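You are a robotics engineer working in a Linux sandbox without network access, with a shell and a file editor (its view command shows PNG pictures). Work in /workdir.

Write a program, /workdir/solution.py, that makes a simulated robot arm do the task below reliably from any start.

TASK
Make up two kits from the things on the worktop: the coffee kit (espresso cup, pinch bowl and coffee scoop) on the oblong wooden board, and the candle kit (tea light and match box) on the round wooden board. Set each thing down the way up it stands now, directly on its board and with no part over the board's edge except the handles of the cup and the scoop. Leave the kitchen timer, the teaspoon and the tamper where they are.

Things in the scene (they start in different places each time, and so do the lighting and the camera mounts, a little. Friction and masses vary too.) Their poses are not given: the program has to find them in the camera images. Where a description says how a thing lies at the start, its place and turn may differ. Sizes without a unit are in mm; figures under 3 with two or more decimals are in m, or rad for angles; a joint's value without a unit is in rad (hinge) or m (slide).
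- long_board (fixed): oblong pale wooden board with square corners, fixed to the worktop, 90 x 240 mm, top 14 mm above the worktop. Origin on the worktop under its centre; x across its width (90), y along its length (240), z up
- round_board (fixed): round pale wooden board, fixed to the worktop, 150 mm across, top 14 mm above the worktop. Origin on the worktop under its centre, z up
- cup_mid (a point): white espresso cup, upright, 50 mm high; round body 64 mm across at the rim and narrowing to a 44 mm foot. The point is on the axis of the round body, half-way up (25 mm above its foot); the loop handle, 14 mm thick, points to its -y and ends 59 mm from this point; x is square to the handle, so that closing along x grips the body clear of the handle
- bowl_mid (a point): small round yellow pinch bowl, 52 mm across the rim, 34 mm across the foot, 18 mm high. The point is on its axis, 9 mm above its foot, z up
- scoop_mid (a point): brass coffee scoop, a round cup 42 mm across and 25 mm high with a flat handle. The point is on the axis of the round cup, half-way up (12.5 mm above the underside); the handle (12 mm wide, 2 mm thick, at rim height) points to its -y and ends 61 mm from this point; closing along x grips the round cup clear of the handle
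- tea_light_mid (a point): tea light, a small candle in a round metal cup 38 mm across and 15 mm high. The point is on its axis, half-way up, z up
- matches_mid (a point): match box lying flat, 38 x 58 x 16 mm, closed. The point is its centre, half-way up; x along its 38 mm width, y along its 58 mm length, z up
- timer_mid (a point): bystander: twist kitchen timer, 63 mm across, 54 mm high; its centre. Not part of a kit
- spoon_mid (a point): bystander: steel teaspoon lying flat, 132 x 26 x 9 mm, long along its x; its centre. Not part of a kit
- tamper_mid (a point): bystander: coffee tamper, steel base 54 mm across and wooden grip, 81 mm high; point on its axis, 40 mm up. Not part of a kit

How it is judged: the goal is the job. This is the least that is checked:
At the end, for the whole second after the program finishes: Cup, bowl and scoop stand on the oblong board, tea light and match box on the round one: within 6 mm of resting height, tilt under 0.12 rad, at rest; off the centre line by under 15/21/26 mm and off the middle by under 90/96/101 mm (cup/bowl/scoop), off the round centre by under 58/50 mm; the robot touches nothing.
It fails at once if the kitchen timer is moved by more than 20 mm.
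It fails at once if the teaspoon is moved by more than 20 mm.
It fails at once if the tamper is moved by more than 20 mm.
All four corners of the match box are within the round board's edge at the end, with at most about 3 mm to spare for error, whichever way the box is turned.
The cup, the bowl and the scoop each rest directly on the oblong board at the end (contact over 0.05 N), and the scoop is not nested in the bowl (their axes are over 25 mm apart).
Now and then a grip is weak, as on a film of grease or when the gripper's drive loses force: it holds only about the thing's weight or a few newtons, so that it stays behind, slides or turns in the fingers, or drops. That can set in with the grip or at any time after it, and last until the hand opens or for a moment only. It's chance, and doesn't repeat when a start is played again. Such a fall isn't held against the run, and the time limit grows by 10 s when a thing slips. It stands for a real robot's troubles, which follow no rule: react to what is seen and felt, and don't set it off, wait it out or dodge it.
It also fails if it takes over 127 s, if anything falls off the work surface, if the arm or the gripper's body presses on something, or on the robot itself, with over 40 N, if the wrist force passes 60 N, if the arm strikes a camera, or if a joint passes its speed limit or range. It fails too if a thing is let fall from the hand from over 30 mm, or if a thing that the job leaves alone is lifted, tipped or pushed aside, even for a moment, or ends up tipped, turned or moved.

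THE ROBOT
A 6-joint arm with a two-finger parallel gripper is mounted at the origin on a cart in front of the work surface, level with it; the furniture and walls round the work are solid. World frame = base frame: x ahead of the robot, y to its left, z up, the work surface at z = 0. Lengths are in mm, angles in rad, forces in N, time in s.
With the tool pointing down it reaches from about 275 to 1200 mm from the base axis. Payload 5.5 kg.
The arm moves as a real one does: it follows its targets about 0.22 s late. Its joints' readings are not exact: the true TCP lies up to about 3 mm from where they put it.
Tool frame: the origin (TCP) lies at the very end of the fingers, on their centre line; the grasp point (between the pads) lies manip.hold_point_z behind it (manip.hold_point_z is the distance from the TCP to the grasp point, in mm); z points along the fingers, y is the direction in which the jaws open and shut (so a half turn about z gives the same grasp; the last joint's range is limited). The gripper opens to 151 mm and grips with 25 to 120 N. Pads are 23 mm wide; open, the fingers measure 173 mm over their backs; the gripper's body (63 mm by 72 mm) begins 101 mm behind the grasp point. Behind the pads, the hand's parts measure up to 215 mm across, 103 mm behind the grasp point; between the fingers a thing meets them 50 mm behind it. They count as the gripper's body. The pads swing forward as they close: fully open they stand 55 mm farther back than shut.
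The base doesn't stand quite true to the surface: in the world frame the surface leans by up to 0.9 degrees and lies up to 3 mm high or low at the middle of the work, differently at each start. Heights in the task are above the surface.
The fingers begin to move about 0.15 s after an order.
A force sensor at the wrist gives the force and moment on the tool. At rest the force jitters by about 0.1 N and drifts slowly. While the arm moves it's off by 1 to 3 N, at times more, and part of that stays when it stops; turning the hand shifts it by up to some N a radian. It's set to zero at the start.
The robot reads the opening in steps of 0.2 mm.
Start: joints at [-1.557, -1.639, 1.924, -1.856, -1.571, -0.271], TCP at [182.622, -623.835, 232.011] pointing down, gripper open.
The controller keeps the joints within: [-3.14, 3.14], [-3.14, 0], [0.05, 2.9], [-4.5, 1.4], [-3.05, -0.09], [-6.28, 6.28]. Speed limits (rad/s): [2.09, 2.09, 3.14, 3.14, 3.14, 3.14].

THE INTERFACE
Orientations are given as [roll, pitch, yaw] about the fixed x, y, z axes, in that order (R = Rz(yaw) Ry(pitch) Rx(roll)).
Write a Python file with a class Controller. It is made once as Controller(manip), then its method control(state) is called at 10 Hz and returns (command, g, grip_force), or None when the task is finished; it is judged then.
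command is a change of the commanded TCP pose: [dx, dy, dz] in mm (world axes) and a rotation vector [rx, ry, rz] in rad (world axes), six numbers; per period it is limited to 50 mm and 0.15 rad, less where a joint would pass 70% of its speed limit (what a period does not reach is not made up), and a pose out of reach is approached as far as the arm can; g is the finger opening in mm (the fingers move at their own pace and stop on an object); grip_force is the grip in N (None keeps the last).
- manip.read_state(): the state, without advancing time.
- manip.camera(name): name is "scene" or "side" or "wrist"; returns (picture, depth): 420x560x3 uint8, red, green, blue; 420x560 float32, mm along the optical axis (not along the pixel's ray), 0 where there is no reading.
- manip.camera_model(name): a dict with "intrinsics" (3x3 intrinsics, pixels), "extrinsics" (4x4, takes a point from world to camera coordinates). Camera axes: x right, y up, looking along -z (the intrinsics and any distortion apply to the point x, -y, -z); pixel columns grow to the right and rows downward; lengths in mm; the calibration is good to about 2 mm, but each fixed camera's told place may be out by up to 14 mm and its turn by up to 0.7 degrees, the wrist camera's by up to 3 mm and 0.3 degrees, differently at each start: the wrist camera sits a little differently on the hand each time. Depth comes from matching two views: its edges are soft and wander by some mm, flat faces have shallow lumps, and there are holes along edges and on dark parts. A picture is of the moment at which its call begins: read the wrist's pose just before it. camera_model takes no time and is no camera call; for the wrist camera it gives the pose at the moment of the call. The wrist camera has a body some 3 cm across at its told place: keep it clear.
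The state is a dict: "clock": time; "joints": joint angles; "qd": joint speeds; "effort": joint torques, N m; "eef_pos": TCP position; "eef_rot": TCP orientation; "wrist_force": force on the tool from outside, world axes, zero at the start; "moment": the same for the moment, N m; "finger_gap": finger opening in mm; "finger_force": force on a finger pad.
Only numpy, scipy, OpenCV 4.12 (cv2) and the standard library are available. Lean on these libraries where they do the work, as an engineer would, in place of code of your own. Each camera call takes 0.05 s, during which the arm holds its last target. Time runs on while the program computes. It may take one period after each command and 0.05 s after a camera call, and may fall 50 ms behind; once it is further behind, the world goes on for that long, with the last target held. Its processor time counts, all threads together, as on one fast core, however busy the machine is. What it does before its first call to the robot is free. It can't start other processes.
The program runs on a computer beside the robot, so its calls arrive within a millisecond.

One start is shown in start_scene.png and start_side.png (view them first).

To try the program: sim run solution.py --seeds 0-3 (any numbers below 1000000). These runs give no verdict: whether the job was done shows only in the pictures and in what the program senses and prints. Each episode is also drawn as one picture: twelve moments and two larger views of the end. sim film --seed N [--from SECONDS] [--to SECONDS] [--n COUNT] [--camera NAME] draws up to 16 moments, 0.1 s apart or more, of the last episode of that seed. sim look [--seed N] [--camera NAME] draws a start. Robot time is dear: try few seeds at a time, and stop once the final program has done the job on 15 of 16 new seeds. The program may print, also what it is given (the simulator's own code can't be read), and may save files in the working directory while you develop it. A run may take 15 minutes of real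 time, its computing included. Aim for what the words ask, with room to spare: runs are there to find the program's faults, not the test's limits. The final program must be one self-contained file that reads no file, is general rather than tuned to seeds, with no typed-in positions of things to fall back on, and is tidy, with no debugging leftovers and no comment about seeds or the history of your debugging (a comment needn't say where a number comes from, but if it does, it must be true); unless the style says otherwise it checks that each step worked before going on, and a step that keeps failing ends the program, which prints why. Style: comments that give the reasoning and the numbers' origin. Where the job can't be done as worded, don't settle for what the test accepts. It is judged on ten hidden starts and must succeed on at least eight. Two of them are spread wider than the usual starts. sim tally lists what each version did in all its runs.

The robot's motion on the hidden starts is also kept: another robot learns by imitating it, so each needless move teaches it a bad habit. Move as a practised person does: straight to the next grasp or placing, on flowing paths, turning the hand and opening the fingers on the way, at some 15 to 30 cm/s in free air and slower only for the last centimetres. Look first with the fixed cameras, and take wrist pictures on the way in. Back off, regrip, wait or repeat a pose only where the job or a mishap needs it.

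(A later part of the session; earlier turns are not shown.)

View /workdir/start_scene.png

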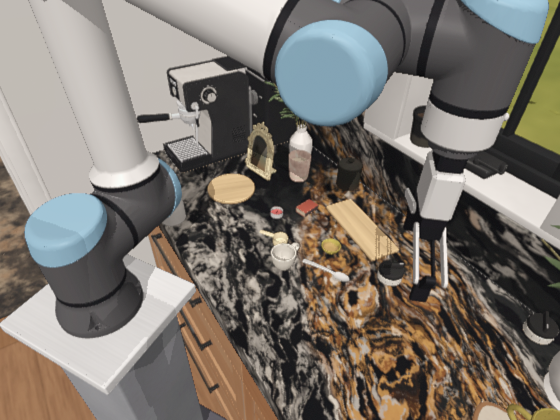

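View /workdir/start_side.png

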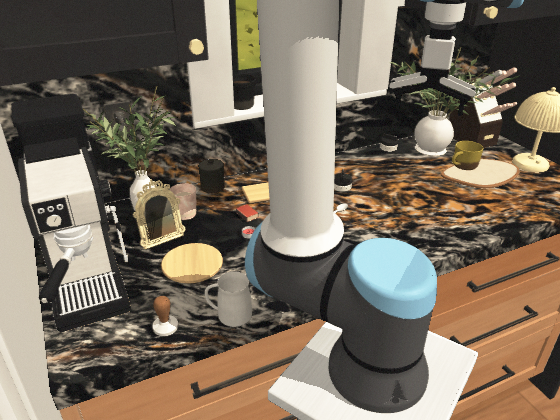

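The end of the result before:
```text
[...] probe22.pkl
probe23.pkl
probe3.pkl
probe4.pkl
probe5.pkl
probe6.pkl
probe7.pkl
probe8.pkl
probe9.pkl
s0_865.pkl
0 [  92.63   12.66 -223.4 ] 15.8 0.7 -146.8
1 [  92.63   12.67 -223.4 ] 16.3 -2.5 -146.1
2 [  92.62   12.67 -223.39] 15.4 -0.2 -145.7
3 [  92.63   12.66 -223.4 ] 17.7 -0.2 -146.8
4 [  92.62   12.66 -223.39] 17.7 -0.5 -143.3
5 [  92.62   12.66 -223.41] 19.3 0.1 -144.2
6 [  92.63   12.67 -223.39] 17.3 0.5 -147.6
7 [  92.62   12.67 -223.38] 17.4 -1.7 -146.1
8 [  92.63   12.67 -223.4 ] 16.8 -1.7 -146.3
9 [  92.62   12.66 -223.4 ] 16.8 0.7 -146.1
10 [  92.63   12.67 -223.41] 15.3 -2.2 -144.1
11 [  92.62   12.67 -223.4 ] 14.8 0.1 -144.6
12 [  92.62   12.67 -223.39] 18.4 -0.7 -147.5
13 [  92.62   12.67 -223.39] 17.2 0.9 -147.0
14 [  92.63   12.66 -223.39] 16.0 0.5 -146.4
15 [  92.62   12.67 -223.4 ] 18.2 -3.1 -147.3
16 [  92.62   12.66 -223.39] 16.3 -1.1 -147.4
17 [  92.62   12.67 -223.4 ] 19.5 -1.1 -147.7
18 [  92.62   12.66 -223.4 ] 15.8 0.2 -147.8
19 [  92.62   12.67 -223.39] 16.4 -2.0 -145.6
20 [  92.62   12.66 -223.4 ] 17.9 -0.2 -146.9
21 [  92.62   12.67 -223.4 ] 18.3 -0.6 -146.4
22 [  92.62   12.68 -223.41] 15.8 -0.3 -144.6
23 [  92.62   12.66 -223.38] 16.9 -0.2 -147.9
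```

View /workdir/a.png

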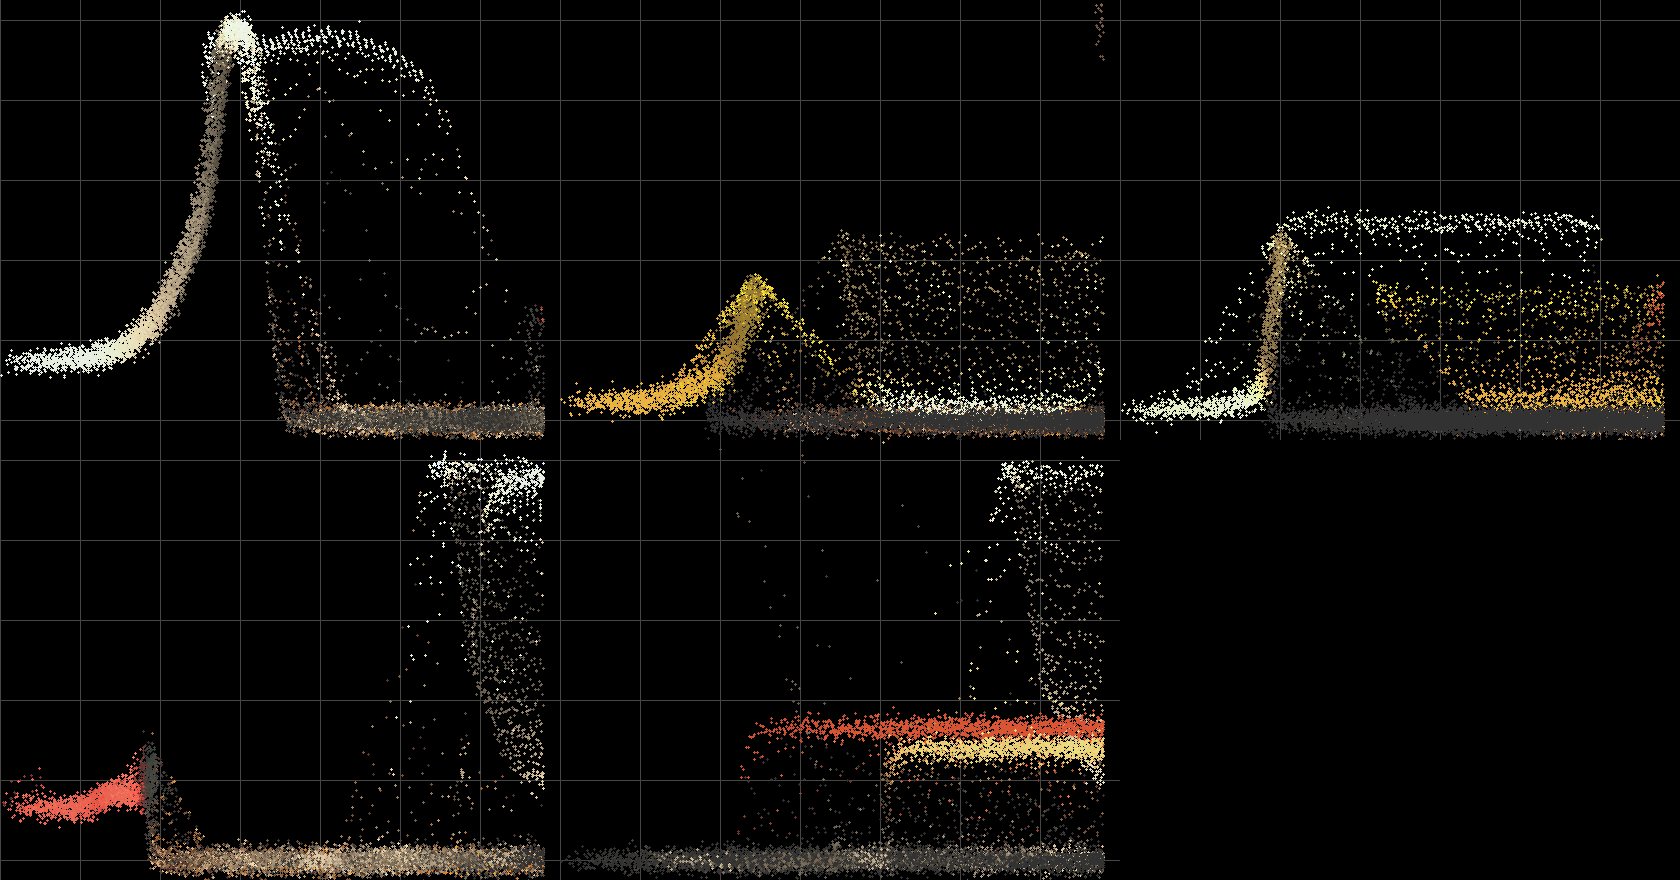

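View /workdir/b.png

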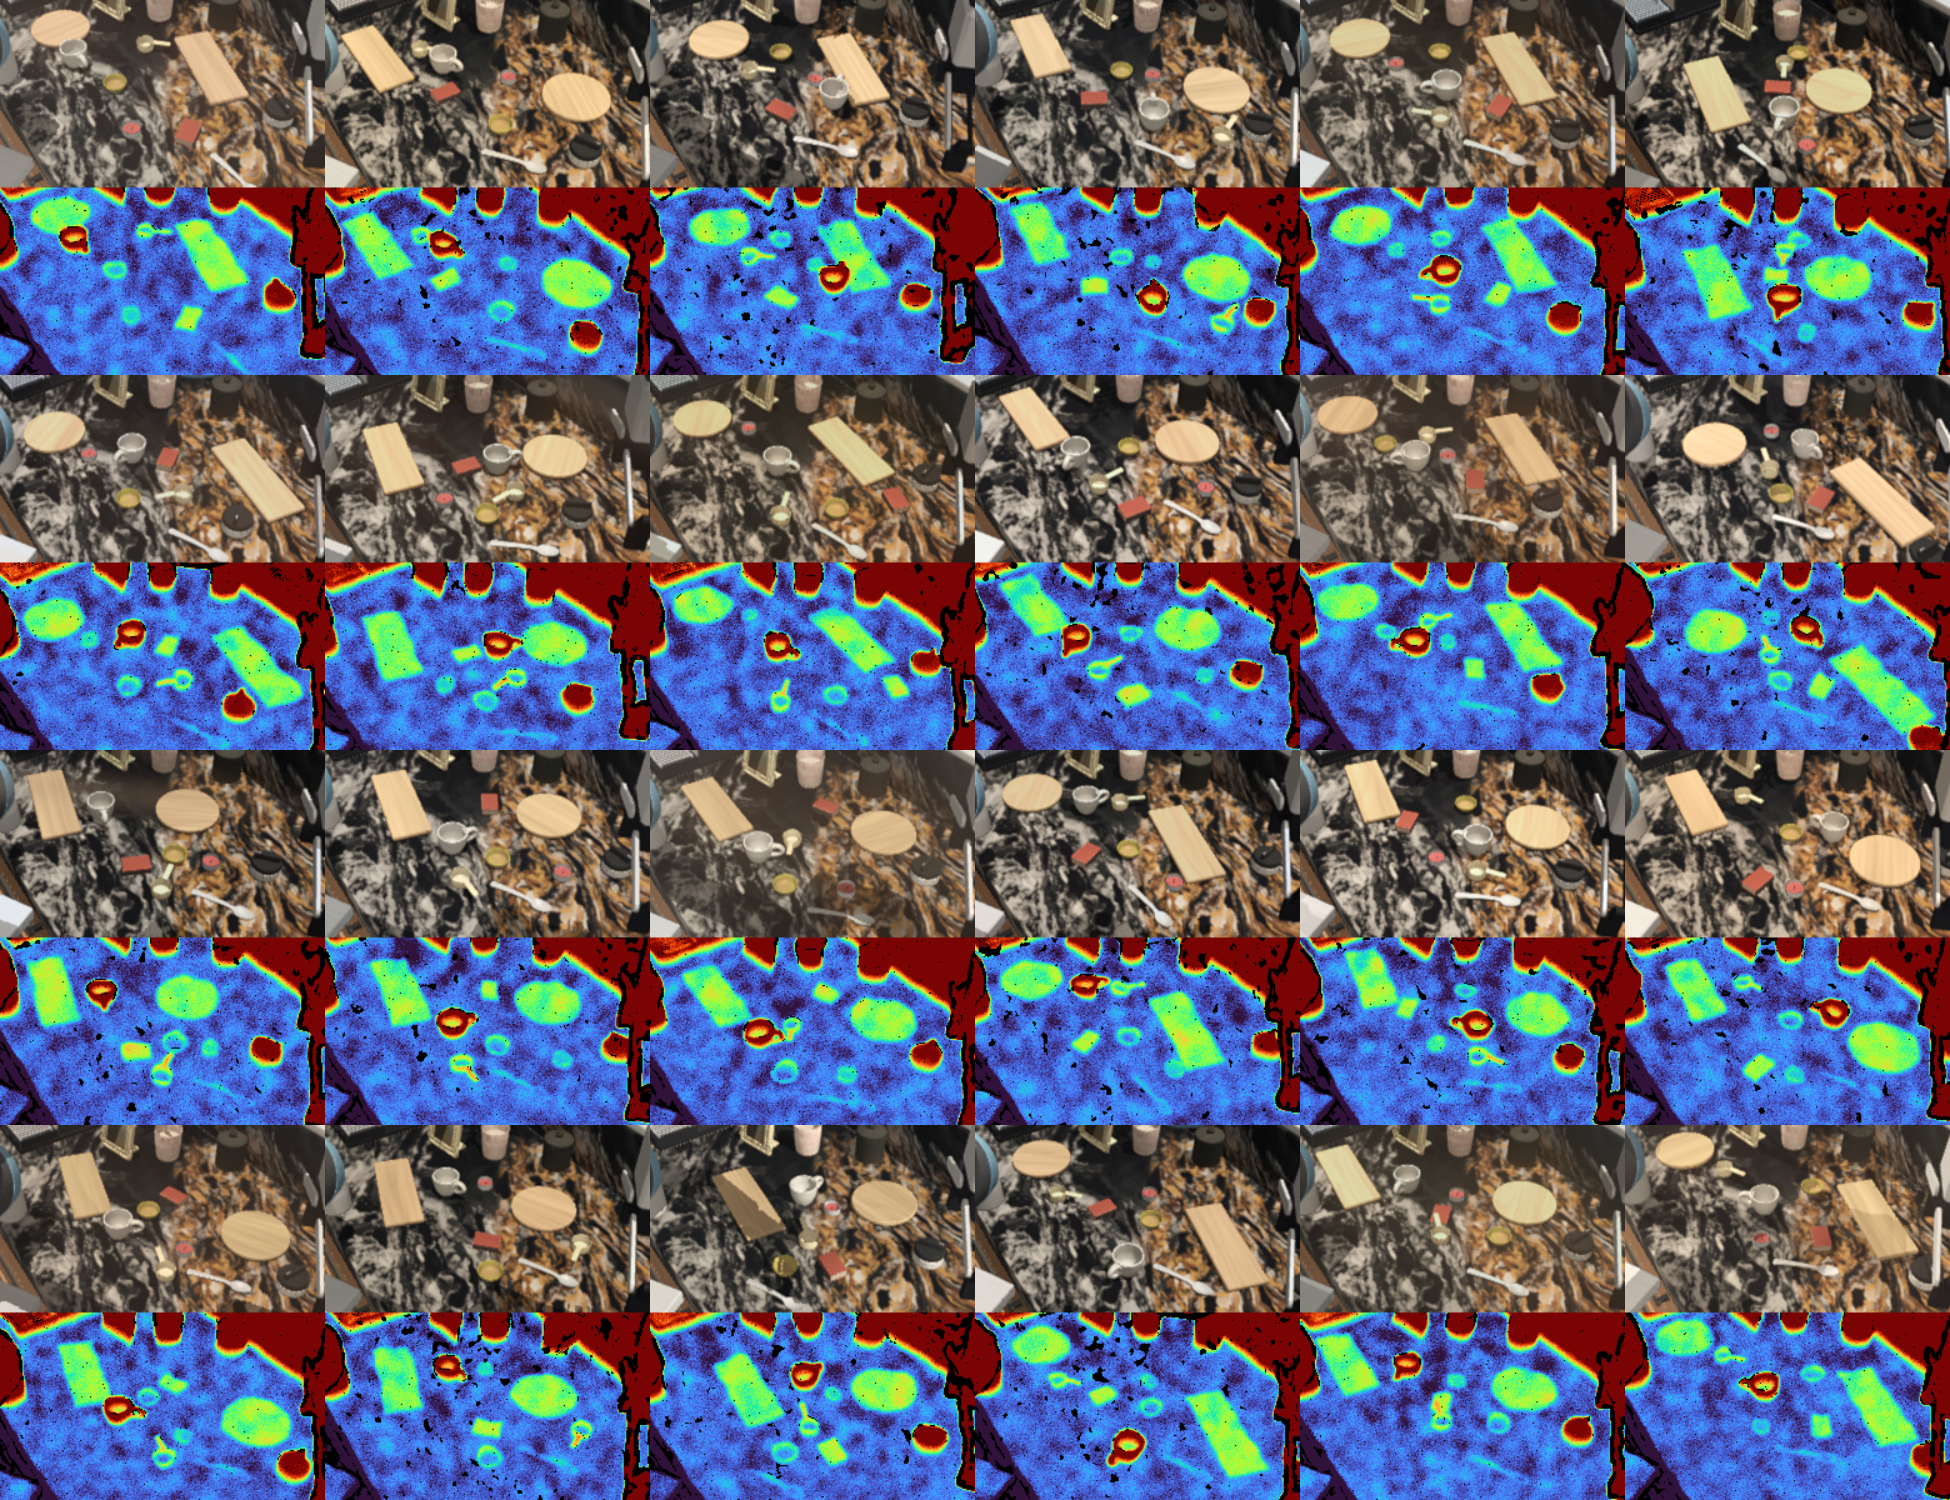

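```bash
cd /workdir; cat > solution.py <<'E'
"""Make up a coffee kit and a candle kit on their boards.

The fixed cameras give a first map of the worktop; wrist pictures taken on the way refine it.
Each thing is then fetched and set down in two flowing arcs, watched by sight and by touch.

Lengths are in mm, angles in rad. Poses are kept in the surface frame: world x and y, and the
height above the measured worktop. A hand pose is (x, y, height, yaw, lean). Lean is a tilt about
the closing axis: the pads stay upright while the wrist keeps out from under wall furniture.
"""
from collections import namedtuple
from itertools import permutations

import cv2
import numpy as np
from scipy import ndimage, signal
from scipy.optimize import least_squares
from scipy.spatial.transform import Rotation

cv2.setNumThreads(1)  # every thread is charged to the same time budget

BOARD_TOP = 14.0
GRIP_FORCE = 30.0     # N; ample for these light things
TIP_HEIGHT = 4.5      # clears the support, yet leaves 10 mm of pad on the lowest thing
PAD_HALF_WIDTH = 11.5
TALL = 68.0           # above the cup standing on a board (64): whatever is taller never moves
MAX_MISHAPS = 5       # with one thing, before the job is given up

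# Steps per 0.1 s period: 28 cm/s across, 20 cm/s up or down, turns together under the 0.15 limit.
STEP_ACROSS, STEP_VERTICAL, STEP_YAW, STEP_LEAN = 28.0, 20.0, 0.125, 0.05
LAG_DECAY = 0.44      # share of the following error left after one period, as measured

# UR10e link lengths; with this tool length they reproduce the stated start pose.
SHOULDER_HEIGHT, UPPER_ARM, FOREARM = 181.0, 613.0, 571.0
WRIST_OFFSET, WRIST_LINK, WRIST_TO_TCP = 174.0, 120.0, 399.0

# The map covers the stretch of worktop that the cameras see in front of the robot.
CELL, MAP_ORIGIN, MAP_SHAPE = 2.5, np.array([50.0, -850.0]), (340, 500)


class Mishap(Exception):
    """A step went wrong in a way that a fresh look and another try may mend."""


class GiveUp(Exception):
    """The job cannot go on."""


# ---------------------------------------------------------------- geometry

def frame(rotation, position):
    result = np.eye(4)
    result[:3, :3], result[:3, 3] = rotation, position
    return result


def apply(pose, points):
    return points @ pose[:3, :3].T + pose[:3, 3]


def unapply(pose, points):
    return (points - pose[:3, 3]) @ pose[:3, :3]


def turn_z(angle):
    return Rotation.from_rotvec(np.multiply.outer(angle, [0, 0, 1])).as_matrix()


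def wrap(angle):
    return (angle + np.pi) % (2 * np.pi) - np.pi


def length(vectors):
    return np.linalg.norm(vectors, axis=-1)


def tilt_of(pose):
    return np.arccos(np.clip(pose[2, 2], -1, 1))


def heading_of(pose):
    return np.arctan2(pose[1, 0], pose[0, 0])


def disc(radius):
    size = 2 * int(round(radius)) + 1
    return cv2.getStructuringElement(cv2.MORPH_ELLIPSE, (size, size))


def grow(mask, radius):
    return cv2.dilate(mask.astype(np.uint8), disc(radius)) > 0


def thin_out(items, count):
    return items[np.linspace(0, len(items) - 1, min(count, len(items))).astype(int)]


def cells(points):
    """Map indices of points; those beyond the map fall on its border."""
    return tuple(np.clip(((points[..., k] - MAP_ORIGIN[k]) / CELL).astype(int), 0, MAP_SHAPE[k] - 1)
                 for k in (0, 1))


def cell_centre(index):
    return MAP_ORIGIN + (np.asarray(index) + 0.5) * CELL


def raster(points, values, empty=0.0):
    """The largest value that falls in each map cell."""
    grid = np.full(MAP_SHAPE, empty, np.float32)
    np.maximum.at(grid.ravel(), np.ravel_multi_index(cells(points), MAP_SHAPE), np.float32(values))
    grid[[0, -1]] = grid[:, [0, -1]] = empty
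    return grid


def distance_from(mask):
    return cv2.distanceTransform((~mask).astype(np.uint8), cv2.DIST_L2, 5).clip(0, 400) * CELL


# ---------------------------------------------------------------- the robot's shape

def swing(gap):
    """How far the fingertips stand behind the TCP: 80 mm links, which fit the stated 55 at 151."""
    return 80.0 - np.sqrt(80.0 ** 2 - (gap / 2) ** 2)


def hand_rotation(hand):
    angles = np.stack([np.full_like(hand[..., 3], np.pi), hand[..., 4], hand[..., 3]], -1)
    matrices = Rotation.from_euler("xyz", angles.reshape(-1, 3)).as_matrix()
    return matrices.reshape(hand.shape[:-1] + (3, 3))


def hand_frame(hand):
    return frame(hand_rotation(hand), hand[:3])


def on_hand(hand, points):
    """Tool-frame points for any array of hand poses."""
    return points @ np.swapaxes(hand_rotation(hand), -1, -2) + hand[..., None, :3]


# The hand as discs, sized from wrist depth pictures of it. Finger rows: x, y beyond the pad's
# face, height above the tip, radius. Body rows (housing, camera): tool x, y, z and a radius with
# 10 mm to spare, as the tall things they might meet are mapped from afar.
FINGER_DISCS = np.array([(-7, 5, 0, 6), (7, 5, 0, 6), (-7, 5, 18, 6), (7, 5, 18, 6),
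                         (-7, 8, 36, 10), (7, 8, 36, 10), (-10, 19, 50, 16), (10, 19, 50, 16),
                         (0, 5, 85, 30)], float)
BODY_DISCS = np.array([(0, 0, -115, 55), (0, 0, -190, 60), (93, 13, -200, 38)], float)


def hand_discs(hand, gap):
    """Centres and radii of the discs that stand for the hand at the given opening."""
    half = np.asarray(gap, float)[..., None] / 2
    x, out, up, radius = FINGER_DISCS.T
    fingers = [np.stack(np.broadcast_arrays(x, side * (half + out), -swing(2 * half) - up), -1)
               for side in (-1, 1)]
    body = np.broadcast_to(BODY_DISCS[:, :3], half.shape[:-1] + (len(BODY_DISCS), 3))
    return (on_hand(hand, np.concatenate(fingers + [body], -2)),
            np.r_[radius, radius, BODY_DISCS[:, 3]])


def base_angle(hand):
    """The first joint's angle, and the centre of the wrist."""
    wrist = hand[..., :3] - WRIST_TO_TCP * hand_rotation(hand)[..., 2]
    skew = np.arcsin(WRIST_OFFSET / np.maximum(length(wrist[..., :2]), WRIST_OFFSET))
    return np.arctan2(wrist[..., 1], wrist[..., 0]) - skew, wrist


def arm_links(hand):
    """End points of the links, from the wrist back to the base, with the elbow up."""
    angle, wrist = base_angle(hand)
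    up = np.array([0, 0, 1.0])
    ahead = np.stack([np.cos(angle), np.sin(angle), 0 * angle], -1)
    aside = np.cross(up, ahead)
    back = (wrist - hand[..., :3]) / WRIST_TO_TCP
    link = np.cross(aside, back)
    link /= length(link)[..., None]
    knuckle = wrist - WRIST_LINK * link
    out, rise = np.sum(knuckle * ahead, -1), knuckle[..., 2] - SHOULDER_HEIGHT
    span = np.hypot(out, rise)
    bend = (span ** 2 + UPPER_ARM ** 2 - FOREARM ** 2) / (2 * span * UPPER_ARM)
    slope = (np.arctan2(rise, out) + np.arccos(np.clip(bend, -1, 1)))[..., None]
    hub = SHOULDER_HEIGHT * up
    shoulder = hub + WRIST_OFFSET * aside
    elbow = shoulder + UPPER_ARM * (np.cos(slope) * ahead + np.sin(slope) * up)
    inset = 135 * aside  # the forearm runs this far inside the upper arm
    return [(wrist - 130 * back, wrist + 20 * back), (wrist, knuckle - 20 * link),
            (knuckle, knuckle - 160 * aside), (knuckle - inset, elbow - inset),
            (elbow - inset, elbow), (elbow, shoulder), (shoulder, hub), (hub, 0 * hub)]


# ---------------------------------------------------------------- pictures

def plane_height(plane, points):
    return points[..., 0] * plane[0] + points[..., 1] * plane[1] + plane[2]


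def fit_plane(points, plane, bands):
    """The worktop as z = ax + by + c, from the points in ever narrower bands round it."""
    for band in bands:
        near = points[abs(points[:, 2] - plane_height(plane, points)) < band]
        if len(near) > 300:
            plane = np.linalg.lstsq(np.c_[near[:, :2], np.ones(len(near))], near[:, 2])[0]
    return plane


Shot = namedtuple("Shot", "name picture depth model state")


class View:
    """A camera shot as points in the surface frame, with the robot masked out."""

    def __init__(self, shot, camera, plane, hand):
        self.close = shot.name == "wrist"
        self.noise = 1.0 if self.close else 2.5  # scatter of depth on the small things
        self.picture, self.depth, self.camera = shot.picture, shot.depth, camera
        self.lens = shot.model["intrinsics"]
        self.hsv = cv2.cvtColor(shot.picture, cv2.COLOR_RGB2HSV)
        self.points = self.unproject(shot, camera)
        read = shot.depth > 0
        if self.close:
            plane = fit_plane(self.points[::6, ::6][read[::6, ::6]], plane, (6, 3, 2))
        self.plane = plane
        self.points[..., 2] -= plane_height(np.float32(plane), self.points)
        self.height = self.points[..., 2]
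        self.tool = self.tool_frame(shot.state)
        self.robot = self._own_hand(shot) if self.close else self._own_arm(hand, read)
        self.tool[2, 3] -= plane_height(plane, self.tool[:3, 3])
        self.valid = read & ~self.robot
        # Soft depth edges hang in mid-air behind things; a steep local step gives them away.
        square = np.ones((3, 3), np.uint8)
        self.nearest = cv2.erode(np.where(read, shot.depth, np.float32(1e4)), square)
        step = cv2.dilate(shot.depth, square) - self.nearest
        self.solid = self.valid & (step < 0.021 * shot.depth)

    @staticmethod
    def tool_frame(state):
        return frame(Rotation.from_euler("xyz", state["eef_rot"]).as_matrix(), state["eef_pos"])

    @staticmethod
    def unproject(shot, camera):
        lens, depth = shot.model["intrinsics"], shot.depth
        across = np.float32((np.arange(depth.shape[1]) - lens[0, 2]) / lens[0, 0])
        upward = np.float32((lens[1, 2] - np.arange(depth.shape[0])) / lens[1, 1])
        return cv2.transform(cv2.merge([across * depth, upward[:, None] * depth, -depth]),
                             camera[:3])

    def _own_hand(self, shot):
        """The fingers and all behind them, but not a thing between the pads."""
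        x, y, z = cv2.split(self.unproject(shot, np.linalg.inv(self.tool) @ self.camera))
        half, tip = float(shot.state["finger_gap"] / 2), float(-swing(shot.state["finger_gap"]))
        fingers = (abs(x) < 16) & (abs(y) > half - 1) & (abs(y) < half + 25) & (z < tip + 1)
        links = (abs(x) < 30) & (abs(y) < half + 45) & (z < tip - 56)
        mask = ((fingers | links) & (shot.depth > 0)).astype(np.uint8)
        return grow(cv2.morphologyEx(mask, cv2.MORPH_CLOSE, np.ones((9, 9))), 4)

    def _own_arm(self, hand, read):
        """Points near the links; 130 mm takes in the open hand and its camera."""
        raised = (read & (self.height > 30))[::4, ::4]
        points = self.points[::4, ::4][raised]
        links = arm_links(hand)
        near = np.zeros(len(points), bool)
        palm = on_hand(hand, np.array([[0, 0, -110.0]]))[0]
        for a, b, radius in [(*link, 115) for link in links] + [(palm, links[0][0], 130)]:
            along = np.clip((points - a) @ (b - a) / np.sum((b - a) ** 2), 0, 1)
            near |= length(points - a - along[:, None] * (b - a)) < radius
        mask = np.zeros(read.shape, bool)
        mask[::4, ::4][raised] = near
        return grow(mask, 7)

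    def project(self, points, camera=None):
        """Pixel index and depth of each point, and whether it falls on the picture."""
        world = points + np.outer(plane_height(self.plane, points), [0, 0, 1])
        local = unapply(self.camera if camera is None else camera, world) * [1, -1, -1]
        pixel = np.rint((local @ self.lens.T)[:, 1::-1] / local[:, 2:].clip(1)).astype(int)
        kept = np.clip(pixel, 0, np.array(self.depth.shape) - 1)
        return tuple(kept.T), local[:, 2], (kept == pixel).all(1)

    def texture(self):
        """The worktop's pattern seen from above, contrast evened out, and where it is known."""
        rows, columns = np.indices(MAP_SHAPE)[:, ::2, ::2]
        ground = np.c_[cell_centre(np.c_[rows.ravel(), columns.ravel()]), np.zeros(rows.size)]
        pixel, _, inside = self.project(ground)
        known = (inside & ~self.robot[pixel]
                 & (abs(cv2.medianBlur(self.height.copy(), 5)[pixel]) < 6)).reshape(rows.shape)
        grey = cv2.GaussianBlur(self.hsv[..., 2], (0, 0), 1.6 if self.close else 0.5)
        grey, weight = np.float32(grey[pixel].reshape(rows.shape)), np.float32(known)

        def mean(image, sigma):
            return (cv2.GaussianBlur(image * weight, (0, 0), sigma)
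                    / (cv2.GaussianBlur(weight, (0, 0), sigma) + 1e-4))

        detail = mean(grey, 0.8) - mean(grey, 4)
        return detail / np.sqrt(mean(detail ** 2, 6) + 25) * weight, known


def match_textures(reference, other):
    """The turn and shift in the worktop's plane that lays one view's pattern on another's."""
    (fixed, _), (moving, known) = reference.texture(), other.texture()
    reach = 8  # cells of 5 mm: covers the stated 14 mm and 0.7 degrees
    scores = cv2.matchTemplate(np.pad(fixed, reach), moving, cv2.TM_CCORR)
    warp = np.float32(np.c_[np.eye(2), reach - np.array(cv2.minMaxLoc(scores)[3])])
    try:
        stop = (cv2.TERM_CRITERIA_COUNT | cv2.TERM_CRITERIA_EPS, 25, 1e-5)
        warp = cv2.findTransformECC(fixed, moving, warp, cv2.MOTION_EUCLIDEAN, stop,
                                    known.astype(np.uint8), 1)[1]
    except cv2.error:
        return np.eye(4)
    turn, origin = warp[::-1, 1::-1], cell_centre((0, 0))  # pictures run column first, maps row
    error = np.eye(4)
    error[:2, :2], error[:2, 3] = turn, origin - turn @ origin + 2 * CELL * warp[::-1, 2]
    return np.linalg.inv(error)


# ---------------------------------------------------------------- things and boards

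def polyline(corners):
    corners = np.array(corners, float)
    return np.vstack([np.linspace(a, b, int(length(b - a) / 0.7) + 1, endpoint=False)
                      for a, b in zip(corners, corners[1:])])


def turned(profile):
    """Surface points of a round body, from its (radius, height) outline."""
    rings = []
    for radius, height in polyline(profile):
        angle = np.linspace(0, 2 * np.pi, int(9 * radius) + 1, endpoint=False)
        rings.append(np.c_[radius * np.cos(angle), radius * np.sin(angle), 0 * angle + height])
    return np.vstack(rings)


def ribbon(profile, width):
    """Surface points of a strip along x, from its (y, height) outline."""
    return np.array([(x, y, z) for y, z in polyline(profile)
                     for x in np.linspace(-width / 2, width / 2, int(width / 0.7) + 1)])


def block(width, depth, height):
    grid = np.mgrid[:width + 1, :depth + 1, :height + 1].reshape(3, -1).T
    on_face = ((grid == 0) | (grid == (width, depth, height))).any(1)
    return grid[on_face] - np.array([width / 2, depth / 2, 0])


def coloured(hsv, colour):
    """Which pixels lie in a colour's ranges of hue (0-180, may wrap), saturation and value."""
    (first, last), (pale, deep), dark = colour
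    hue, saturation, value = np.moveaxis(hsv.astype(np.int16), -1, 0)
    return (((hue - first) % 180 <= last - first) & (saturation >= pale) & (saturation <= deep)
            & (value >= dark))


RED, YELLOW = ((-8, 7), (70, 255), 40), ((19, 33), (115, 255), 45)
WHITE, BRASS = ((0, 180), (0, 65), 85), ((15, 60), (8, 150), 75)
WOOD = ((10, 32), (35, 175), 70)


class Thing:
    """A kit item: its shape, origin under its axis, and what is known of its pose."""

    def __init__(self, name, board, colour, grip_height, body, handle=None):
        self.name, self.board, self.colour, self.grip_height = name, board, colour, grip_height
        self.has_handle = handle is not None
        surface = np.vstack([body, handle]) if self.has_handle else body
        self.height, self.radius = body[:, 2].max(), length(body[:, :2]).max()
        self.is_box = self.radius > body[:, 1].max() + 1
        shuffled = np.random.default_rng(0).permutation
        self.body, self.surface = shuffled(body)[:1500], shuffled(surface)[:5000]
        self.samples = self.surface[:500]
        # Distance to the surface on a 1 mm grid, so that fitting is a table look-up.
        self.corner = np.floor(surface.min(0)) - 16
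        empty = np.ones((surface.max(0) - self.corner + 17).astype(int), bool)
        empty[tuple(np.rint(surface - self.corner).astype(int).T)] = False
        self.grid = np.float32(ndimage.distance_transform_edt(empty))
        self.pose = None        # None while its whereabouts are unknown
        self.last_place = None  # where to look for it then
        self.confirmed = False  # the wrist camera has seen it at this pose
        self.mishaps = 0

    def distance(self, local, order=0):
        return ndimage.map_coordinates(self.grid, np.moveaxis(local - self.corner, -1, 0),
                                       order=order, mode="nearest")

    def lose(self, place):
        self.pose, self.confirmed, self.last_place = None, False, np.array(place[:2])

    def footprint(self, margin):
        return grow(raster(apply(self.pose, self.surface), 1) > 0, margin / CELL)

    def fit(self, pose, points, noise, free):
        """Move the shape onto the points near it: sliding and turning only, or freely."""
        points = thin_out(points[self.distance(unapply(pose, points)) < 9], 500)
        if len(points) < 12:
            return pose
        middle = apply(pose, np.array([0, 0, self.height / 2]))
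        axes = [0, 1, 2, 3, 4, 5] if free else [0, 1, 5]

        def moved(values):
            change = np.zeros(6)
            change[axes] = values - 100  # offset, so the relative derivative step is about 0.3 mm
            turn = Rotation.from_rotvec(change[3:] / self.radius).as_matrix()
            return frame(turn, middle + change[:3] - turn @ middle) @ pose

        def misfit(values):  # the small second term pins what the picture leaves open
            return np.r_[self.distance(unapply(moved(values), points), 1), 0.1 * (values - 100)]

        return moved(least_squares(misfit, np.full(len(axes), 100.0), loss="cauchy",
                                   f_scale=1.5 * noise, diff_step=3e-3, xtol=3e-4, max_nfev=20).x)

    def agreement(self, pose, view):
        """The share of the shape in plain view, and the share of that which the depth bears out.

        The lowest part is left out, since bare worktop would pass for it."""
        points = apply(pose, self.samples)
        points = points[points[:, 2] > points[:, 2].min() + 6]
        pixel, depth, inside = view.project(points)
        seen = inside & view.valid[pixel] & (view.height[pixel] < points[:, 2].max() + 15)
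        borne = ((self.distance(unapply(pose, view.points[pixel])) < 1.5 + 1.5 * view.noise)
                 & (view.nearest[pixel] < depth + 3 + 2 * view.noise))
        return seen.mean(), (borne & seen).sum() / max(seen.sum(), 1)

    def guesses(self, centre, points, fallen):
        """Starting poses round a spot, for each way up the one that explains most points."""
        ways_up = [(0, 0)]
        if fallen:
            ways_up += [(spin, tip) for spin in (0, 90, 180, 270) for tip in (30, 90)] + [(0, 180)]
        shifts = np.c_[np.mgrid[-15:16:5, -15:16:5].reshape(2, -1).T, np.zeros(49)]
        points = thin_out(points, 70)
        for way in Rotation.from_euler("zx", ways_up, degrees=True).as_matrix():
            even = way[2, 2] > 0.99 and not (self.has_handle or self.is_box)
            turns = turn_z(np.radians([0] if even else np.arange(0, 360, 15))) @ way
            origins = centre + shifts - self.height / 2 * turns[:, None, :, 2]
            origins[..., 2] = centre[2] - (self.samples @ way[2]).min()
            local = (points - origins[:, :, None]) @ turns[:, None]
            cost = np.minimum(self.distance(local), 7).sum(-1)
            best = np.unravel_index(cost.argmin(), cost.shape)
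            yield frame(turns[best[0]], origins[best])


class Board:
    """A fixed board: half sizes of an oblong one, or the radius of a round one."""

    def __init__(self, name, half_size, layouts):
        self.name, self.half_size, self.layouts = name, np.array(half_size, float), layouts
        self.place = None  # x, y, yaw
        self.edges = []    # per picture: points near the edge, +weight on the board, -weight off

    def outside(self, points, place=None):
        """Signed distance beyond the edge."""
        place = self.place if place is None else place
        local = (points[..., :2] - place[:2]) @ turn_z(place[2])[:2, :2]
        if self.half_size.size == 1:
            return length(local) - self.half_size
        beyond = abs(local) - self.half_size
        return np.maximum(beyond[..., 0], beyond[..., 1])

    def spot(self, layout, thing):
        offset = turn_z(self.place[2])[:2, :2] @ layout[thing.name]
        return np.r_[self.place[:2] + offset, BOARD_TOP]

    def find(self, votes):
        """Slide the outline over a map that is +1 on raised wood and -1 on bare worktop."""
        offsets = np.moveaxis(np.mgrid[-28:29, -28:29], 0, -1) * 2 * CELL
        found = []
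        for yaw in np.radians(np.arange(0, 180, 180 if self.half_size.size == 1 else 7.5)):
            stencil = np.float32(self.outside(offsets, np.array([0, 0, yaw])) < 0)
            scores = cv2.filter2D(votes[::2, ::2], -1, stencil / stencil.sum(),
                                  borderType=cv2.BORDER_CONSTANT)
            _, score, _, (column, row) = cv2.minMaxLoc(scores)
            found.append((score, *cell_centre((2 * row, 2 * column)), yaw))
        score, *place = max(found)
        if score < 0.5:
            raise GiveUp(f"the {self.name} is not to be seen")
        self.place = np.array(place)

    def refine(self, points, weight):
        """Fit the outline so that board-high points lie inside it and worktop points outside."""
        points = points[abs(self.outside(points)) < 10]
        side = 1.0 * (abs(points[:, 2] - BOARD_TOP) < 4) - (abs(points[:, 2]) < 4)
        if (side > 0).sum() < 60:
            return
        self.edges.append(thin_out(np.c_[points[:, :2], side * weight][side != 0], 700))
        edges, before = np.vstack(self.edges[:1] + self.edges[1:][-5:]), self.place

        def misfit(change):
            wrong = np.sign(edges[:, 2]) * self.outside(edges, before + change * (1, 1, 0.01))
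            return np.r_[np.logaddexp(0, wrong) * abs(edges[:, 2]), 0.1 * change]

        change = least_squares(misfit, np.zeros(3), loss="soft_l1", ftol=1e-3, max_nfev=12).x
        self.place = before + change * (1, 1, 0.01)


def make_kits():
    """The boards and things. Outer sizes are the task's; hollows were read off wrist depth."""
    # The bowl goes in the middle, leaving the ends to the handles: 13 mm or more of board shows
    # round every body, and there is a finger's room between them.
    oblong = Board("oblong board", (45, 120),
                   [{"cup": (0, 73 * end), "bowl": (0, -10 * end), "scoop": (0, -83 * end)}
                    for end in (-1, 1)])
    # The match box's corners reach 35 mm, so it keeps 13 mm inside the edge however it is turned.
    round_ = Board("round board", 75, [{"match box": 27 * way, "tea light": -39 * way}
                                       for way in turn_z(np.arange(8) * np.pi / 4)[:, :2, 0]])
    things = [
        Thing("cup", oblong, WHITE, 36,
              turned([(0, 7.5), (10, 8), (15, 9), (19, 12), (23, 21), (26, 32), (28, 49), (30, 50),
                      (32, 49), (31, 38), (29.5, 26), (26.5, 15), (22, 6), (22, 0), (0, 0)]),
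              ribbon([(-31, 47), (-42, 48), (-52, 45), (-58, 38), (-58, 30), (-50, 21),
                      (-28, 15)], 12)),
        Thing("match box", round_, RED, 10, block(38, 58, 16)),
        Thing("tea light", round_, RED, 10,
              turned([(0, 7), (9, 7), (14, 8.5), (18, 8.5), (19, 15), (19, 0), (0, 0)])),
        Thing("bowl", oblong, YELLOW, 16,
              turned([(0, 2.3), (12, 3), (18, 5), (22, 10), (24.5, 18), (26, 17), (24, 8),
                      (17, 0), (0, 0)])),
        Thing("scoop", oblong, BRASS, 18,
              turned([(0, 1.3), (15, 2), (18.5, 4), (20, 25), (21, 25), (20, 3), (17, 0), (0, 0)]),
              ribbon([(-21, 25), (-61, 25), (-61, 23), (-21, 23)], 12))]
    return [oblong, round_], things


# ---------------------------------------------------------------- what is where

class World:
    """Everything learnt from the pictures so far."""

    def __init__(self):
        self.boards, self.things = make_kits()
        self.plane = np.zeros(3)
        self.mount_error = np.zeros(3)  # of the wrist camera, in the tool frame
        self.corrections = {}           # of the fixed cameras' told poses
        self.low = np.zeros(MAP_SHAPE, np.float32)   # heights, renewed by every wrist picture
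        self.tall = np.zeros(MAP_SHAPE, np.float32)  # heights of the fixtures
        self.overhead = None            # level distance to the wall furniture
        self.ceiling = None             # height of its underside
        self.last_view = None
        self.ground = cell_centre(np.moveaxis(np.indices(MAP_SHAPE), 0, -1))

    def camera_pose(self, name, model, state):
        told = np.linalg.inv(model["extrinsics"])
        if name == "wrist":
            told[:3, 3] -= View.tool_frame(state)[:3, :3] @ self.mount_error
        return self.corrections.get(name, np.eye(4)) @ told

    def view(self, shot, hand):
        return View(shot, self.camera_pose(shot.name, shot.model, shot.state), self.plane, hand)

    def survey(self, scene, side, wrist, hand):
        """Bring the three cameras into agreement, then find boards, things and obstacles."""
        self._calibrate_wrist(wrist)
        self.plane = self._worktop(wrist)
        close = self.view(wrist, hand)
        wide = self._calibrate_fixed(scene, close, hand)
        other = self._calibrate_fixed(side, wide, hand)
        self._map_fixtures(wide, other)
        self._map_low(other)
        self._map_low(wide)
        wood = wide.valid & (abs(wide.height - BOARD_TOP) < 7) & coloured(wide.hsv, WOOD)
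        bare = wide.valid & (abs(wide.height) < 6)
        wood, bare = (np.float32(grow(raster(wide.points[m], 1), 1)) for m in (wood, bare))
        for board in self.boards:
            board.find(wood - bare)
            board.refine(wide.points[wide.valid & (abs(wide.height) < 20)], 0.2)
        for thing in self.things:
            self.search(thing, wide)
        self.absorb(close)

    def _calibrate_wrist(self, shot):
        """Find how the camera sits from where it sees the gripper's housing and open links."""
        told = np.linalg.inv(shot.model["extrinsics"] @ View.tool_frame(shot.state))
        x, y, z = View.unproject(shot, told)[(shot.depth > 0) & (shot.depth < 160)].T
        housing = (z < -156) & (abs(y) < 45) & (x > 10)
        face = np.median(x[housing])
        links = (abs(abs(y) - 35) < 5) & (x > face + 1.5)
        seen = np.array([face, np.percentile(y[housing], [2, 98]).mean(), np.median(z[links])])
        # The reference is the mean of these readings over 24 different mountings.
        self.mount_error = np.clip(np.nan_to_num(seen - (17.0, -0.6, -146.2)), -3, 3)

    def _worktop(self, shot):
        camera = self.camera_pose(shot.name, shot.model, shot.state)
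        points = View.unproject(shot, camera)[::4, ::4][shot.depth[::4, ::4] > 0]
        return fit_plane(points[abs(length(points[:, :2]) - 550) < 300], np.zeros(3),
                         (35, 15, 8, 5, 3, 3))

    def _calibrate_fixed(self, shot, reference, hand):
        """Level a fixed camera on the worktop, then line it up by the stone's pattern."""
        seen = self._worktop(shot)
        tilt = Rotation.align_vectors([np.r_[-self.plane[:2], 1]], [np.r_[-seen[:2], 1]])[0]
        eye = np.linalg.inv(shot.model["extrinsics"])[:3, 3]
        level = frame(tilt.as_matrix(), eye - tilt.apply(eye))
        anchor = apply(level, np.array([0, 0, seen[2]]))
        level[2, 3] += plane_height(self.plane, anchor) - anchor[2]
        self.corrections[shot.name] = level
        self.corrections[shot.name] = match_textures(reference, self.view(shot, hand)) @ level
        return self.view(shot, hand)

    def _map_fixtures(self, *views):
        """Map what stands tall, and what hangs at the height of the wrist."""
        hanging = np.zeros(MAP_SHAPE, np.uint8)
        self.ceiling = WRIST_TO_TCP + 50.0  # faces seen above this count as reaching down to it
        for view in views:
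            points = view.points[view.solid & (view.height > TALL) & (view.height < 800)]
            high = points[:, 2] > self.ceiling
            self.tall = np.maximum(self.tall, self._despeckle(raster(points[~high],
                                                                     points[~high, 2])))
            faces = grow(self._despeckle(raster(points[high], 1)), 1).astype(np.uint8)
            hanging |= faces
            # Only a cupboard's front shows, but it is solid behind: fill a cupboard's depth.
            for outline in cv2.findContours(faces, cv2.RETR_EXTERNAL, cv2.CHAIN_APPROX_NONE)[0]:
                thickness, extent = sorted(cv2.minAreaRect(outline)[1])
                if extent * CELL > 150 and extent > 4 * thickness:
                    dy, dx, column, row = cv2.fitLine(outline, cv2.DIST_L1, 0, 0.01, 0.01).ravel()
                    behind = np.array([dy, -dx])
                    behind *= np.sign(behind @ (cell_centre((row, column)) - view.camera[:2, 3]))
                    back = outline + np.int32(behind[::-1] * 300 / CELL)
                    for near, far in zip(outline[:, 0], back[:, 0]):
                        cv2.line(hanging, near.tolist(), far.tolist(), 1, 2)
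        self.overhead = distance_from(hanging > 0) - distance_from(hanging == 0)
        self.tall[(self.overhead < 20) & (self.tall > self.ceiling - 60)] = 0

    @staticmethod
    def _despeckle(grid):
        """Drop lone cells: they are stray depth readings."""
        return grid * (cv2.boxFilter(np.float32(grid > 0), -1, (7, 7), normalize=False) > 4.5)

    def _map_low(self, view, held=None):
        step = 2 if view.close else 1
        usable = view.solid & (view.height > -8) & (view.height < TALL)
        if held is not None:
            cover = np.zeros(usable.shape, np.uint8)
            rows, columns = view.project(held)[0]
            cv2.fillConvexPoly(cover, cv2.convexHull(np.int32(np.c_[columns, rows])), 1)
            usable &= ~grow(cover, 10)
        points = view.points[::step, ::step][usable[::step, ::step]]
        heights = raster(points, points[:, 2], -99)
        if not view.close:  # far points lie more than a cell apart, on lumps of up to 6 mm
            heights = np.where(heights > -99, heights, cv2.dilate(heights, disc(1)))
            heights[abs(heights) < 7] = 0
        np.copyto(self.low, heights, where=heights > -99)
        return points

    def support(self, points, margin=0.0):
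        """Height of the worktop or board under each point."""
        placed = [board.outside(points) < margin for board in self.boards]
        return BOARD_TOP * np.any(placed, 0)

    def standing_out(self, view, thing, around=None):
        """Points above worktop and boards that no other kit item explains, and their colours."""
        mask = view.valid & (view.height > 3.5)
        if around is None:
            mask &= view.height < TALL + 20
        else:
            low, high = np.float64(around) - 80, np.float64(around) + 80
            mask &= cv2.inRange(view.points, low, high) > 0
        points, hsv = view.points[mask], view.hsv[mask]
        keep = (points[:, 2] > self.support(points, 3 * view.noise) + 2 + 1.5 * view.noise)
        keep |= coloured(hsv, RED)
        for other in self.things:
            if other is not thing and other.pose is not None:
                near = np.flatnonzero(keep & (length(points - other.pose[:3, 3]) < 85))
                keep[near] = other.distance(unapply(other.pose, points[near])) > 2 + 2 * view.noise
        return points[keep], hsv[keep]

    def settle(self, thing, guess, points, view):
        """Fit a thing as standing flat, or, if that fits badly up close, as lying any way."""
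        pose = guess
        if tilt_of(guess) < 0.5:
            pose = frame(turn_z(heading_of(guess)), [*guess[:2, 3], self.support(guess[:3, 3])])
            pose = thing.fit(pose, points, view.noise, free=False)
        seen, borne = thing.agreement(pose, view)
        if view.close and borne < 0.88:
            loose = thing.fit(guess, points, view.noise, free=True)
            loose = thing.fit(loose, points, view.noise, free=True)
            loose_seen, loose_borne = thing.agreement(loose, view)
            if loose_borne > borne + 0.1:
                return loose, loose_seen, loose_borne
        return pose, seen, borne

    def search(self, thing, view, fallen=False):
        """Look for a thing all over a view, trying its shape where its colour clusters."""
        points, hsv = self.standing_out(view, thing)
        clear = distance_from(self.tall > 0)[cells(points)] > 20
        points, tinted = points[clear], coloured(hsv[clear], thing.colour)
        marks = raster(points[tinted & (points[:, 2] > 0.3 * thing.height)], 1)
        density = cv2.GaussianBlur(marks, (0, 0), 0.7 * thing.radius / CELL)
        best, faint = 0.7 if view.close else 0.4, max(0.35 * density.max(), 0.02)
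        for _ in range(3):
            _, peak, _, (column, row) = cv2.minMaxLoc(density)
            if peak < faint:
                break
            cv2.circle(density, (column, row), int(1.6 * thing.radius / CELL), 0, -1)
            centre = cell_centre((row, column))
            reach = thing.radius + (50 if thing.has_handle else 12)
            near = length(points[:, :2] - centre) < reach
            own = points[near if view.close else near & tinted]
            for guess in thing.guesses(np.r_[centre, self.support(centre)], own, fallen):
                pose, seen, borne = self.settle(thing, guess, own, view)
                misses = thing.distance(unapply(pose, points[near & tinted]))
                explained = np.sum(misses < 2 + 2 * view.noise) / max(len(misses), 1)
                score = borne * min(1, seen / 0.6) * min(1, explained / 0.7)
                if score > best:
                    best, thing.pose, thing.confirmed = score + 0.03, pose, view.close
                if score > 0.9:
                    break
        return thing.pose is not None

    def absorb(self, view, held=None, held_points=None):
        """Update the map, the boards and the resting things from a wrist view."""
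        self.plane, self.last_view = view.plane, view
        resting = [thing for thing in self.things if thing is not held]
        for thing in resting:
            if thing.pose is not None:
                self._track(thing, view)
            if thing.pose is None and held is None:
                self.search(thing, view)
        points = self._map_low(view, held_points)
        for thing in resting:
            if thing.pose is not None:
                points = points[length(points[:, :2] - thing.pose[:2, 3]) > thing.radius + 4]
        for board in self.boards:
            board.refine(points, 1.0)

    def _track(self, thing, view):
        seen, borne = thing.agreement(thing.pose, view)
        under_hand = length(thing.pose[:2, 3] - view.tool[:2, 3]) < 70
        if seen < (0.45 if under_hand else 0.75):
            return
        if thing.confirmed and borne > 0.75 and not under_hand:
            return
        points, _ = self.standing_out(view, thing, thing.pose[:3, 3])
        pose, seen, borne = self.settle(thing, thing.pose, points, view)
        if thing.has_handle and tilt_of(pose) < 0.1:
            pose = self._point_handle(thing, pose, points)
        if borne > 0.7:
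            thing.pose, thing.confirmed = pose, True
        elif seen > 0.6 and (borne < 0.5 or under_hand):
            thing.lose(thing.pose[:3, 3])

    @staticmethod
    def _point_handle(thing, pose, points):
        """The round body fits at any heading, so try the handle all the way round."""
        local = unapply(pose, points)
        beyond = length(local[:, :2]) - thing.radius
        local = thin_out(local[(beyond > 6) & (beyond < 40) & (local[:, 2] > 0.8 * thing.height)],
                         200)
        turns = turn_z(np.radians(np.arange(0, 360, 6)))
        hits = (thing.distance(local @ turns) < 2.5).sum(1)
        if hits.max() < 2 * hits[0] + 20:
            return pose
        return thing.fit(pose @ frame(turns[hits.argmax()], 0), points, 1.0, free=False)

    def in_sight(self, thing, model, state):
        """Whether a wrist picture taken now would show a thing, past the hand."""
        camera = self.camera_pose("wrist", model, state)
        pixel, _, inside = self.last_view.project(apply(thing.pose, thing.samples[:80]), camera)
        return np.mean(inside & ~self.last_view.robot[pixel]) > 0.93

    def in_place(self, thing):
        """Upright on its board, well inside the edge, and in the way of no other kit item."""
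        if thing.pose is None or tilt_of(thing.pose) > 0.1 or abs(thing.pose[2, 3] - BOARD_TOP) > 4:
            return False
        inside = thing.board.outside(apply(thing.pose, thing.body)).max() < -4
        return inside and any(self._suits(layout, thing) for layout in thing.board.layouts)

    def _suits(self, layout, thing):
        """Whether a thing, as it stands, leaves room for its fellows in a layout."""
        outline = apply(thing.pose, thing.samples)
        for other in self.fellows(thing):
            if other.pose is not None and thing.board.outside(other.pose[:3, 3]) < -other.radius:
                room = other.distance(unapply(other.pose, outline)).min()
            else:
                room = length(outline - thing.board.spot(layout, other)).min() - other.radius
            if room < 3:
                return False
        return True

    def fellows(self, thing):
        return [other for other in self.things if other.board is thing.board and other is not thing]

    def open_layouts(self, thing):
        """The layouts of a thing's board that agree best with what already stands on it."""
        board, placed = thing.board, list(filter(self.in_place, self.fellows(thing)))
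        errors = [sum(length(board.spot(layout, other) - other.pose[:3, 3]) for other in placed)
                  for layout in board.layouts]
        return [layout for layout, error in zip(board.layouts, errors) if error < min(errors) + 5]

    def heights(self, without=None):
        """The height map, with boards and kit items drawn in from their known shapes."""
        heights = self.low.copy()
        known = [thing for thing in self.things if thing.pose is not None]
        for thing in known:
            heights[thing.footprint(5 if thing.confirmed else 15)] = 0
        for thing in known:
            if thing is not without:
                points = apply(thing.pose, thing.surface)
                heights = np.maximum(heights, raster(points, points[:, 2]))
        return np.maximum.reduce([heights, self.tall, np.float32(self.support(self.ground))])


# ---------------------------------------------------------------- planning

class Space:
    """Free room round the robot: level distances to whatever rises above each of a few heights."""

    LEVELS = np.array([3.5, 10, 17, 21, 27, 34, 42, 52, 60, 68, 90, 115, 150, 190, 250, 330])

    def __init__(self, world, without=None):
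        self.world = world
        heights = world.heights(without)
        self.layers = np.array([distance_from(heights > level) for level in self.LEVELS])

    def room(self, centres, radii):
        """Least level clearance of a set of discs; going straight up from them is as free."""
        level = np.maximum(np.searchsorted(self.LEVELS, centres[..., 2] - 1) - 1, 0)
        return (self.layers[(level, *cells(centres))] - radii).min(-1)

    def lift_needed(self, centres, radii):
        """How far a set of discs must rise to pass over everything below it."""
        blocked = (self.layers[(slice(None), *cells(centres))] < radii).sum(0)
        return (np.r_[0, self.LEVELS[1:], 500][blocked] - centres[..., 2]).max(-1)

    def arm_room(self, hand):
        """Clearance of wrist and forearm (58 mm round) from wall furniture and from the base."""
        links = arm_links(hand)
        balls = np.stack([a + share * (b - a) for (a, b), shares in
                          zip(links, [(0, 0.35, 0.7, 1), (0.5, 1), (0.5, 1), (0.15, 0.3)])
                          for share in shares], -2)
        level = self.world.overhead[cells(balls)]
        below = np.maximum(self.world.ceiling - balls[..., 2], 0)
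        furniture = np.where(below > 0, np.hypot(level.clip(0), below), level).min(-1) - 58
        return np.minimum(furniture, length(links[1][0][..., :2]) - 290)


def shortfall(room, wanted):
    """A cost that is zero with the wanted room, 1 with half of it and 4 with none."""
    return 4 * np.maximum(1 - room / wanted, 0) ** 2


def grasp_pose(thing, pose, yaw, lean, width, lift=0.0):
    """The hand pose that puts the pads' centre line through a thing's gripping point."""
    yaw, lean, width = np.broadcast_arrays(yaw, lean, width)
    contact = apply(pose, np.array([0, 0, thing.grip_height]))
    base = max(apply(pose, thing.body)[:, 2].min(), 0)
    tip = base + lift + TIP_HEIGHT + PAD_HALF_WIDTH * abs(np.sin(lean))
    along = -np.stack([np.sin(lean) * np.cos(yaw), np.sin(lean) * np.sin(yaw), np.cos(lean)], -1)
    beyond = (contact[2] - tip) / np.cos(lean) + swing(width)
    return np.concatenate([contact + beyond[..., None] * along, np.stack([yaw, lean], -1)], -1)


def above(hand, rise):
    return hand + np.multiply.outer(rise, [0, 0, 1, 0, 0])


def ease(steps, ramp):
    """Progress per period of a move at full speed for some steps, with soft ends."""
    speed = np.convolve(np.ones(max(int(np.ceil(steps)), 1)), np.hanning(ramp + 2)[1:-1])
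    return np.cumsum(speed) / speed.sum()


def lagged(progress):
    """How the arm follows such a move."""
    return signal.lfilter([1 - LAG_DECAY], [1, -LAG_DECAY], np.r_[progress, np.ones(8)])


class Arc:
    """One flowing move: rising, crossing and descending overlap as far as the obstacles allow."""

    SHARES = np.linspace(0, 1, 41)

    def __init__(self, space, start, goal, gap, load=None, least_height=0.0):
        self.start, self.goal = start.copy(), goal.copy()
        way = goal[:2] - start[:2]
        aside = np.array([-way[1], way[0]]) / max(length(way), 1)
        inward = -(start + goal)[:2] / length((start + goal)[:2])
        bows = [0 * aside] + [size * side for size in (30, 65, 110)
                              for side in (aside, -aside, inward)]
        best = None
        for self.bow in bows:
            path = self.point(self.SHARES)
            centres, radii = hand_discs(path, gap)
            if load is not None:
                centres = np.concatenate([centres, on_hand(path, load)], 1)
                radii = np.r_[radii, np.full(len(load), 6)]
            floor = space.lift_needed(centres, radii + 6)
            cruise = max(floor.max() + 14, start[2], goal[2], least_height)
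            rooms = space.arm_room(above(path, cruise))
            # The ends are given, so only getting nearer than they are counts against a path.
            squeeze = max(min(rooms[0], rooms[-1], 22) - rooms.min(), 0)
            travel = length(np.diff(path[:, :2], axis=0)).sum()
            cost = travel + 2 * cruise + 0.3 * length(self.bow) + 2 * squeeze ** 2
            if best is None or cost < best[0]:
                best = cost, self.bow, path, centres, floor, cruise, rooms, travel
            if squeeze == 0 and cruise < max(start[2], goal[2], least_height) + 30:
                break
        _, self.bow, path, centres, floor, self.cruise, rooms, travel = best
        self.safe = rooms.min() > min(rooms[0] - 3, 8) and self.cruise < max(start[2], 200) + 40
        self._set_pace(path, centres, floor, travel)

    def point(self, share):
        """The level part of the pose, a given share of the way along."""
        share = np.asarray(share)[..., None]
        bow = 4 * share * (1 - share) * np.r_[self.bow, 0, 0, 0]
        return (self.start + share * (self.goal - self.start) + bow) * [1, 1, 0, 1, 1]

    def _set_pace(self, path, centres, floor, travel):
        turn, lean = abs(self.goal - self.start)[3:]
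        slew = abs(np.diff(base_angle(path)[0])).max() * (len(path) - 1)
        # 0.08 a period at the base keeps it, and with STEP_YAW the last joint, under 70% speed.
        self.cross = ease(max(travel / STEP_ACROSS, turn / STEP_YAW, lean / STEP_LEAN,
                              slew / 0.08), 4)
        up, down = self.cruise - self.start[2], self.cruise - self.goal[2]
        self.rise, self.sink = ease(up / STEP_VERTICAL, 3), ease(down / STEP_VERTICAL, 5)
        # Within 2.5 mm of either end the hand moves in its own shaft; elsewhere it has to be 4 mm
        # over the floor. That fixes the earliest periods at which crossing and sinking may begin.
        sweep = length(np.diff(centres[:, :2 * len(FINGER_DISCS)], axis=0)).sum(0).max()
        share = lagged(self.cross)
        ticks = np.flatnonzero(np.minimum(share, 1 - share) * sweep > 2.5)
        need = np.interp(share[ticks], self.SHARES, ndimage.maximum_filter1d(floor, 3)) + 4
        risen = np.searchsorted(self.start[2] + up * lagged(self.rise), need)
        self.cross_at = int(np.max(risen - ticks, initial=0))
        sunk = np.searchsorted(down * lagged(self.sink), self.cruise - need)
        last = len(self.cross) + 2 - len(self.sink)  # the final approach is straight down
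        self.sink_at = max(self.cross_at + int(np.max(ticks - sunk + 1, initial=last)),
                           len(self.rise) - 1 if up > 1 else 0)

    def pose(self, tick, sink_tick):
        def done(progress, index):
            return 0.0 if index < 0 else progress[min(index, len(progress) - 1)]

        height = (self.start[2] + (self.cruise - self.start[2]) * done(self.rise, tick)
                  - (self.cruise - self.goal[2]) * done(self.sink, sink_tick))
        return above(self.point(done(self.cross, tick - self.cross_at)), height)


class Plan:
    """How to take one thing and where to put it: the least turning that leaves room."""

    LEANS = np.radians(np.arange(-48, 49, 6))
    TURNS = np.radians(np.arange(-180, 180, 15))

    def __init__(self, world, thing, hand):
        self.thing, self.space = thing, Space(world, without=thing)
        self.heading = self._heading()
        self.workable = False
        # A thing that has come to lie against a board's edge can be taken only higher up.
        for self.lift in (0.0, 7.0, BOARD_TOP) if thing.mishaps else (0.0,):
            self._choose(world, hand)
            if self.workable:
                break

    def _heading(self):
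        pose = self.thing.pose
        return heading_of(pose) if tilt_of(pose) < 0.7 else np.arctan2(pose[1, 2], pose[0, 2])

    def _cost(self, hands, width):
        room = self.space.room(*hand_discs(hands, width))
        arm = self.space.arm_room(above(hands, 60.0))
        return shortfall(room, 18) + 2 * shortfall(arm, 28) + 100 * ((room < 4) | (arm < 8))

    def _choose(self, world, hand):
        thing, pose, turns, leans = self.thing, self.thing.pose, self.TURNS, self.LEANS
        yaws = hand[3] + wrap(self.heading + turns - hand[3])
        # The last joint reads base angle minus yaw: go the long way round before it winds up.
        centre = base_angle(np.r_[pose[:3, 3], 0, 0])[0]
        yaws -= 2 * np.pi * np.sign(yaws - centre) * (abs(yaws - centre) > 5.2)
        forward, closing = np.moveaxis(turn_z(yaws), -1, 0)[:2]
        widths = np.ptp(thing.body @ (closing @ pose[:3, :3]).T, axis=0)
        skew = abs(closing @ pose[:3, :3])
        awkward = 8 * skew[:, 2] ** 2 + 0.5 * abs(yaws - hand[3])
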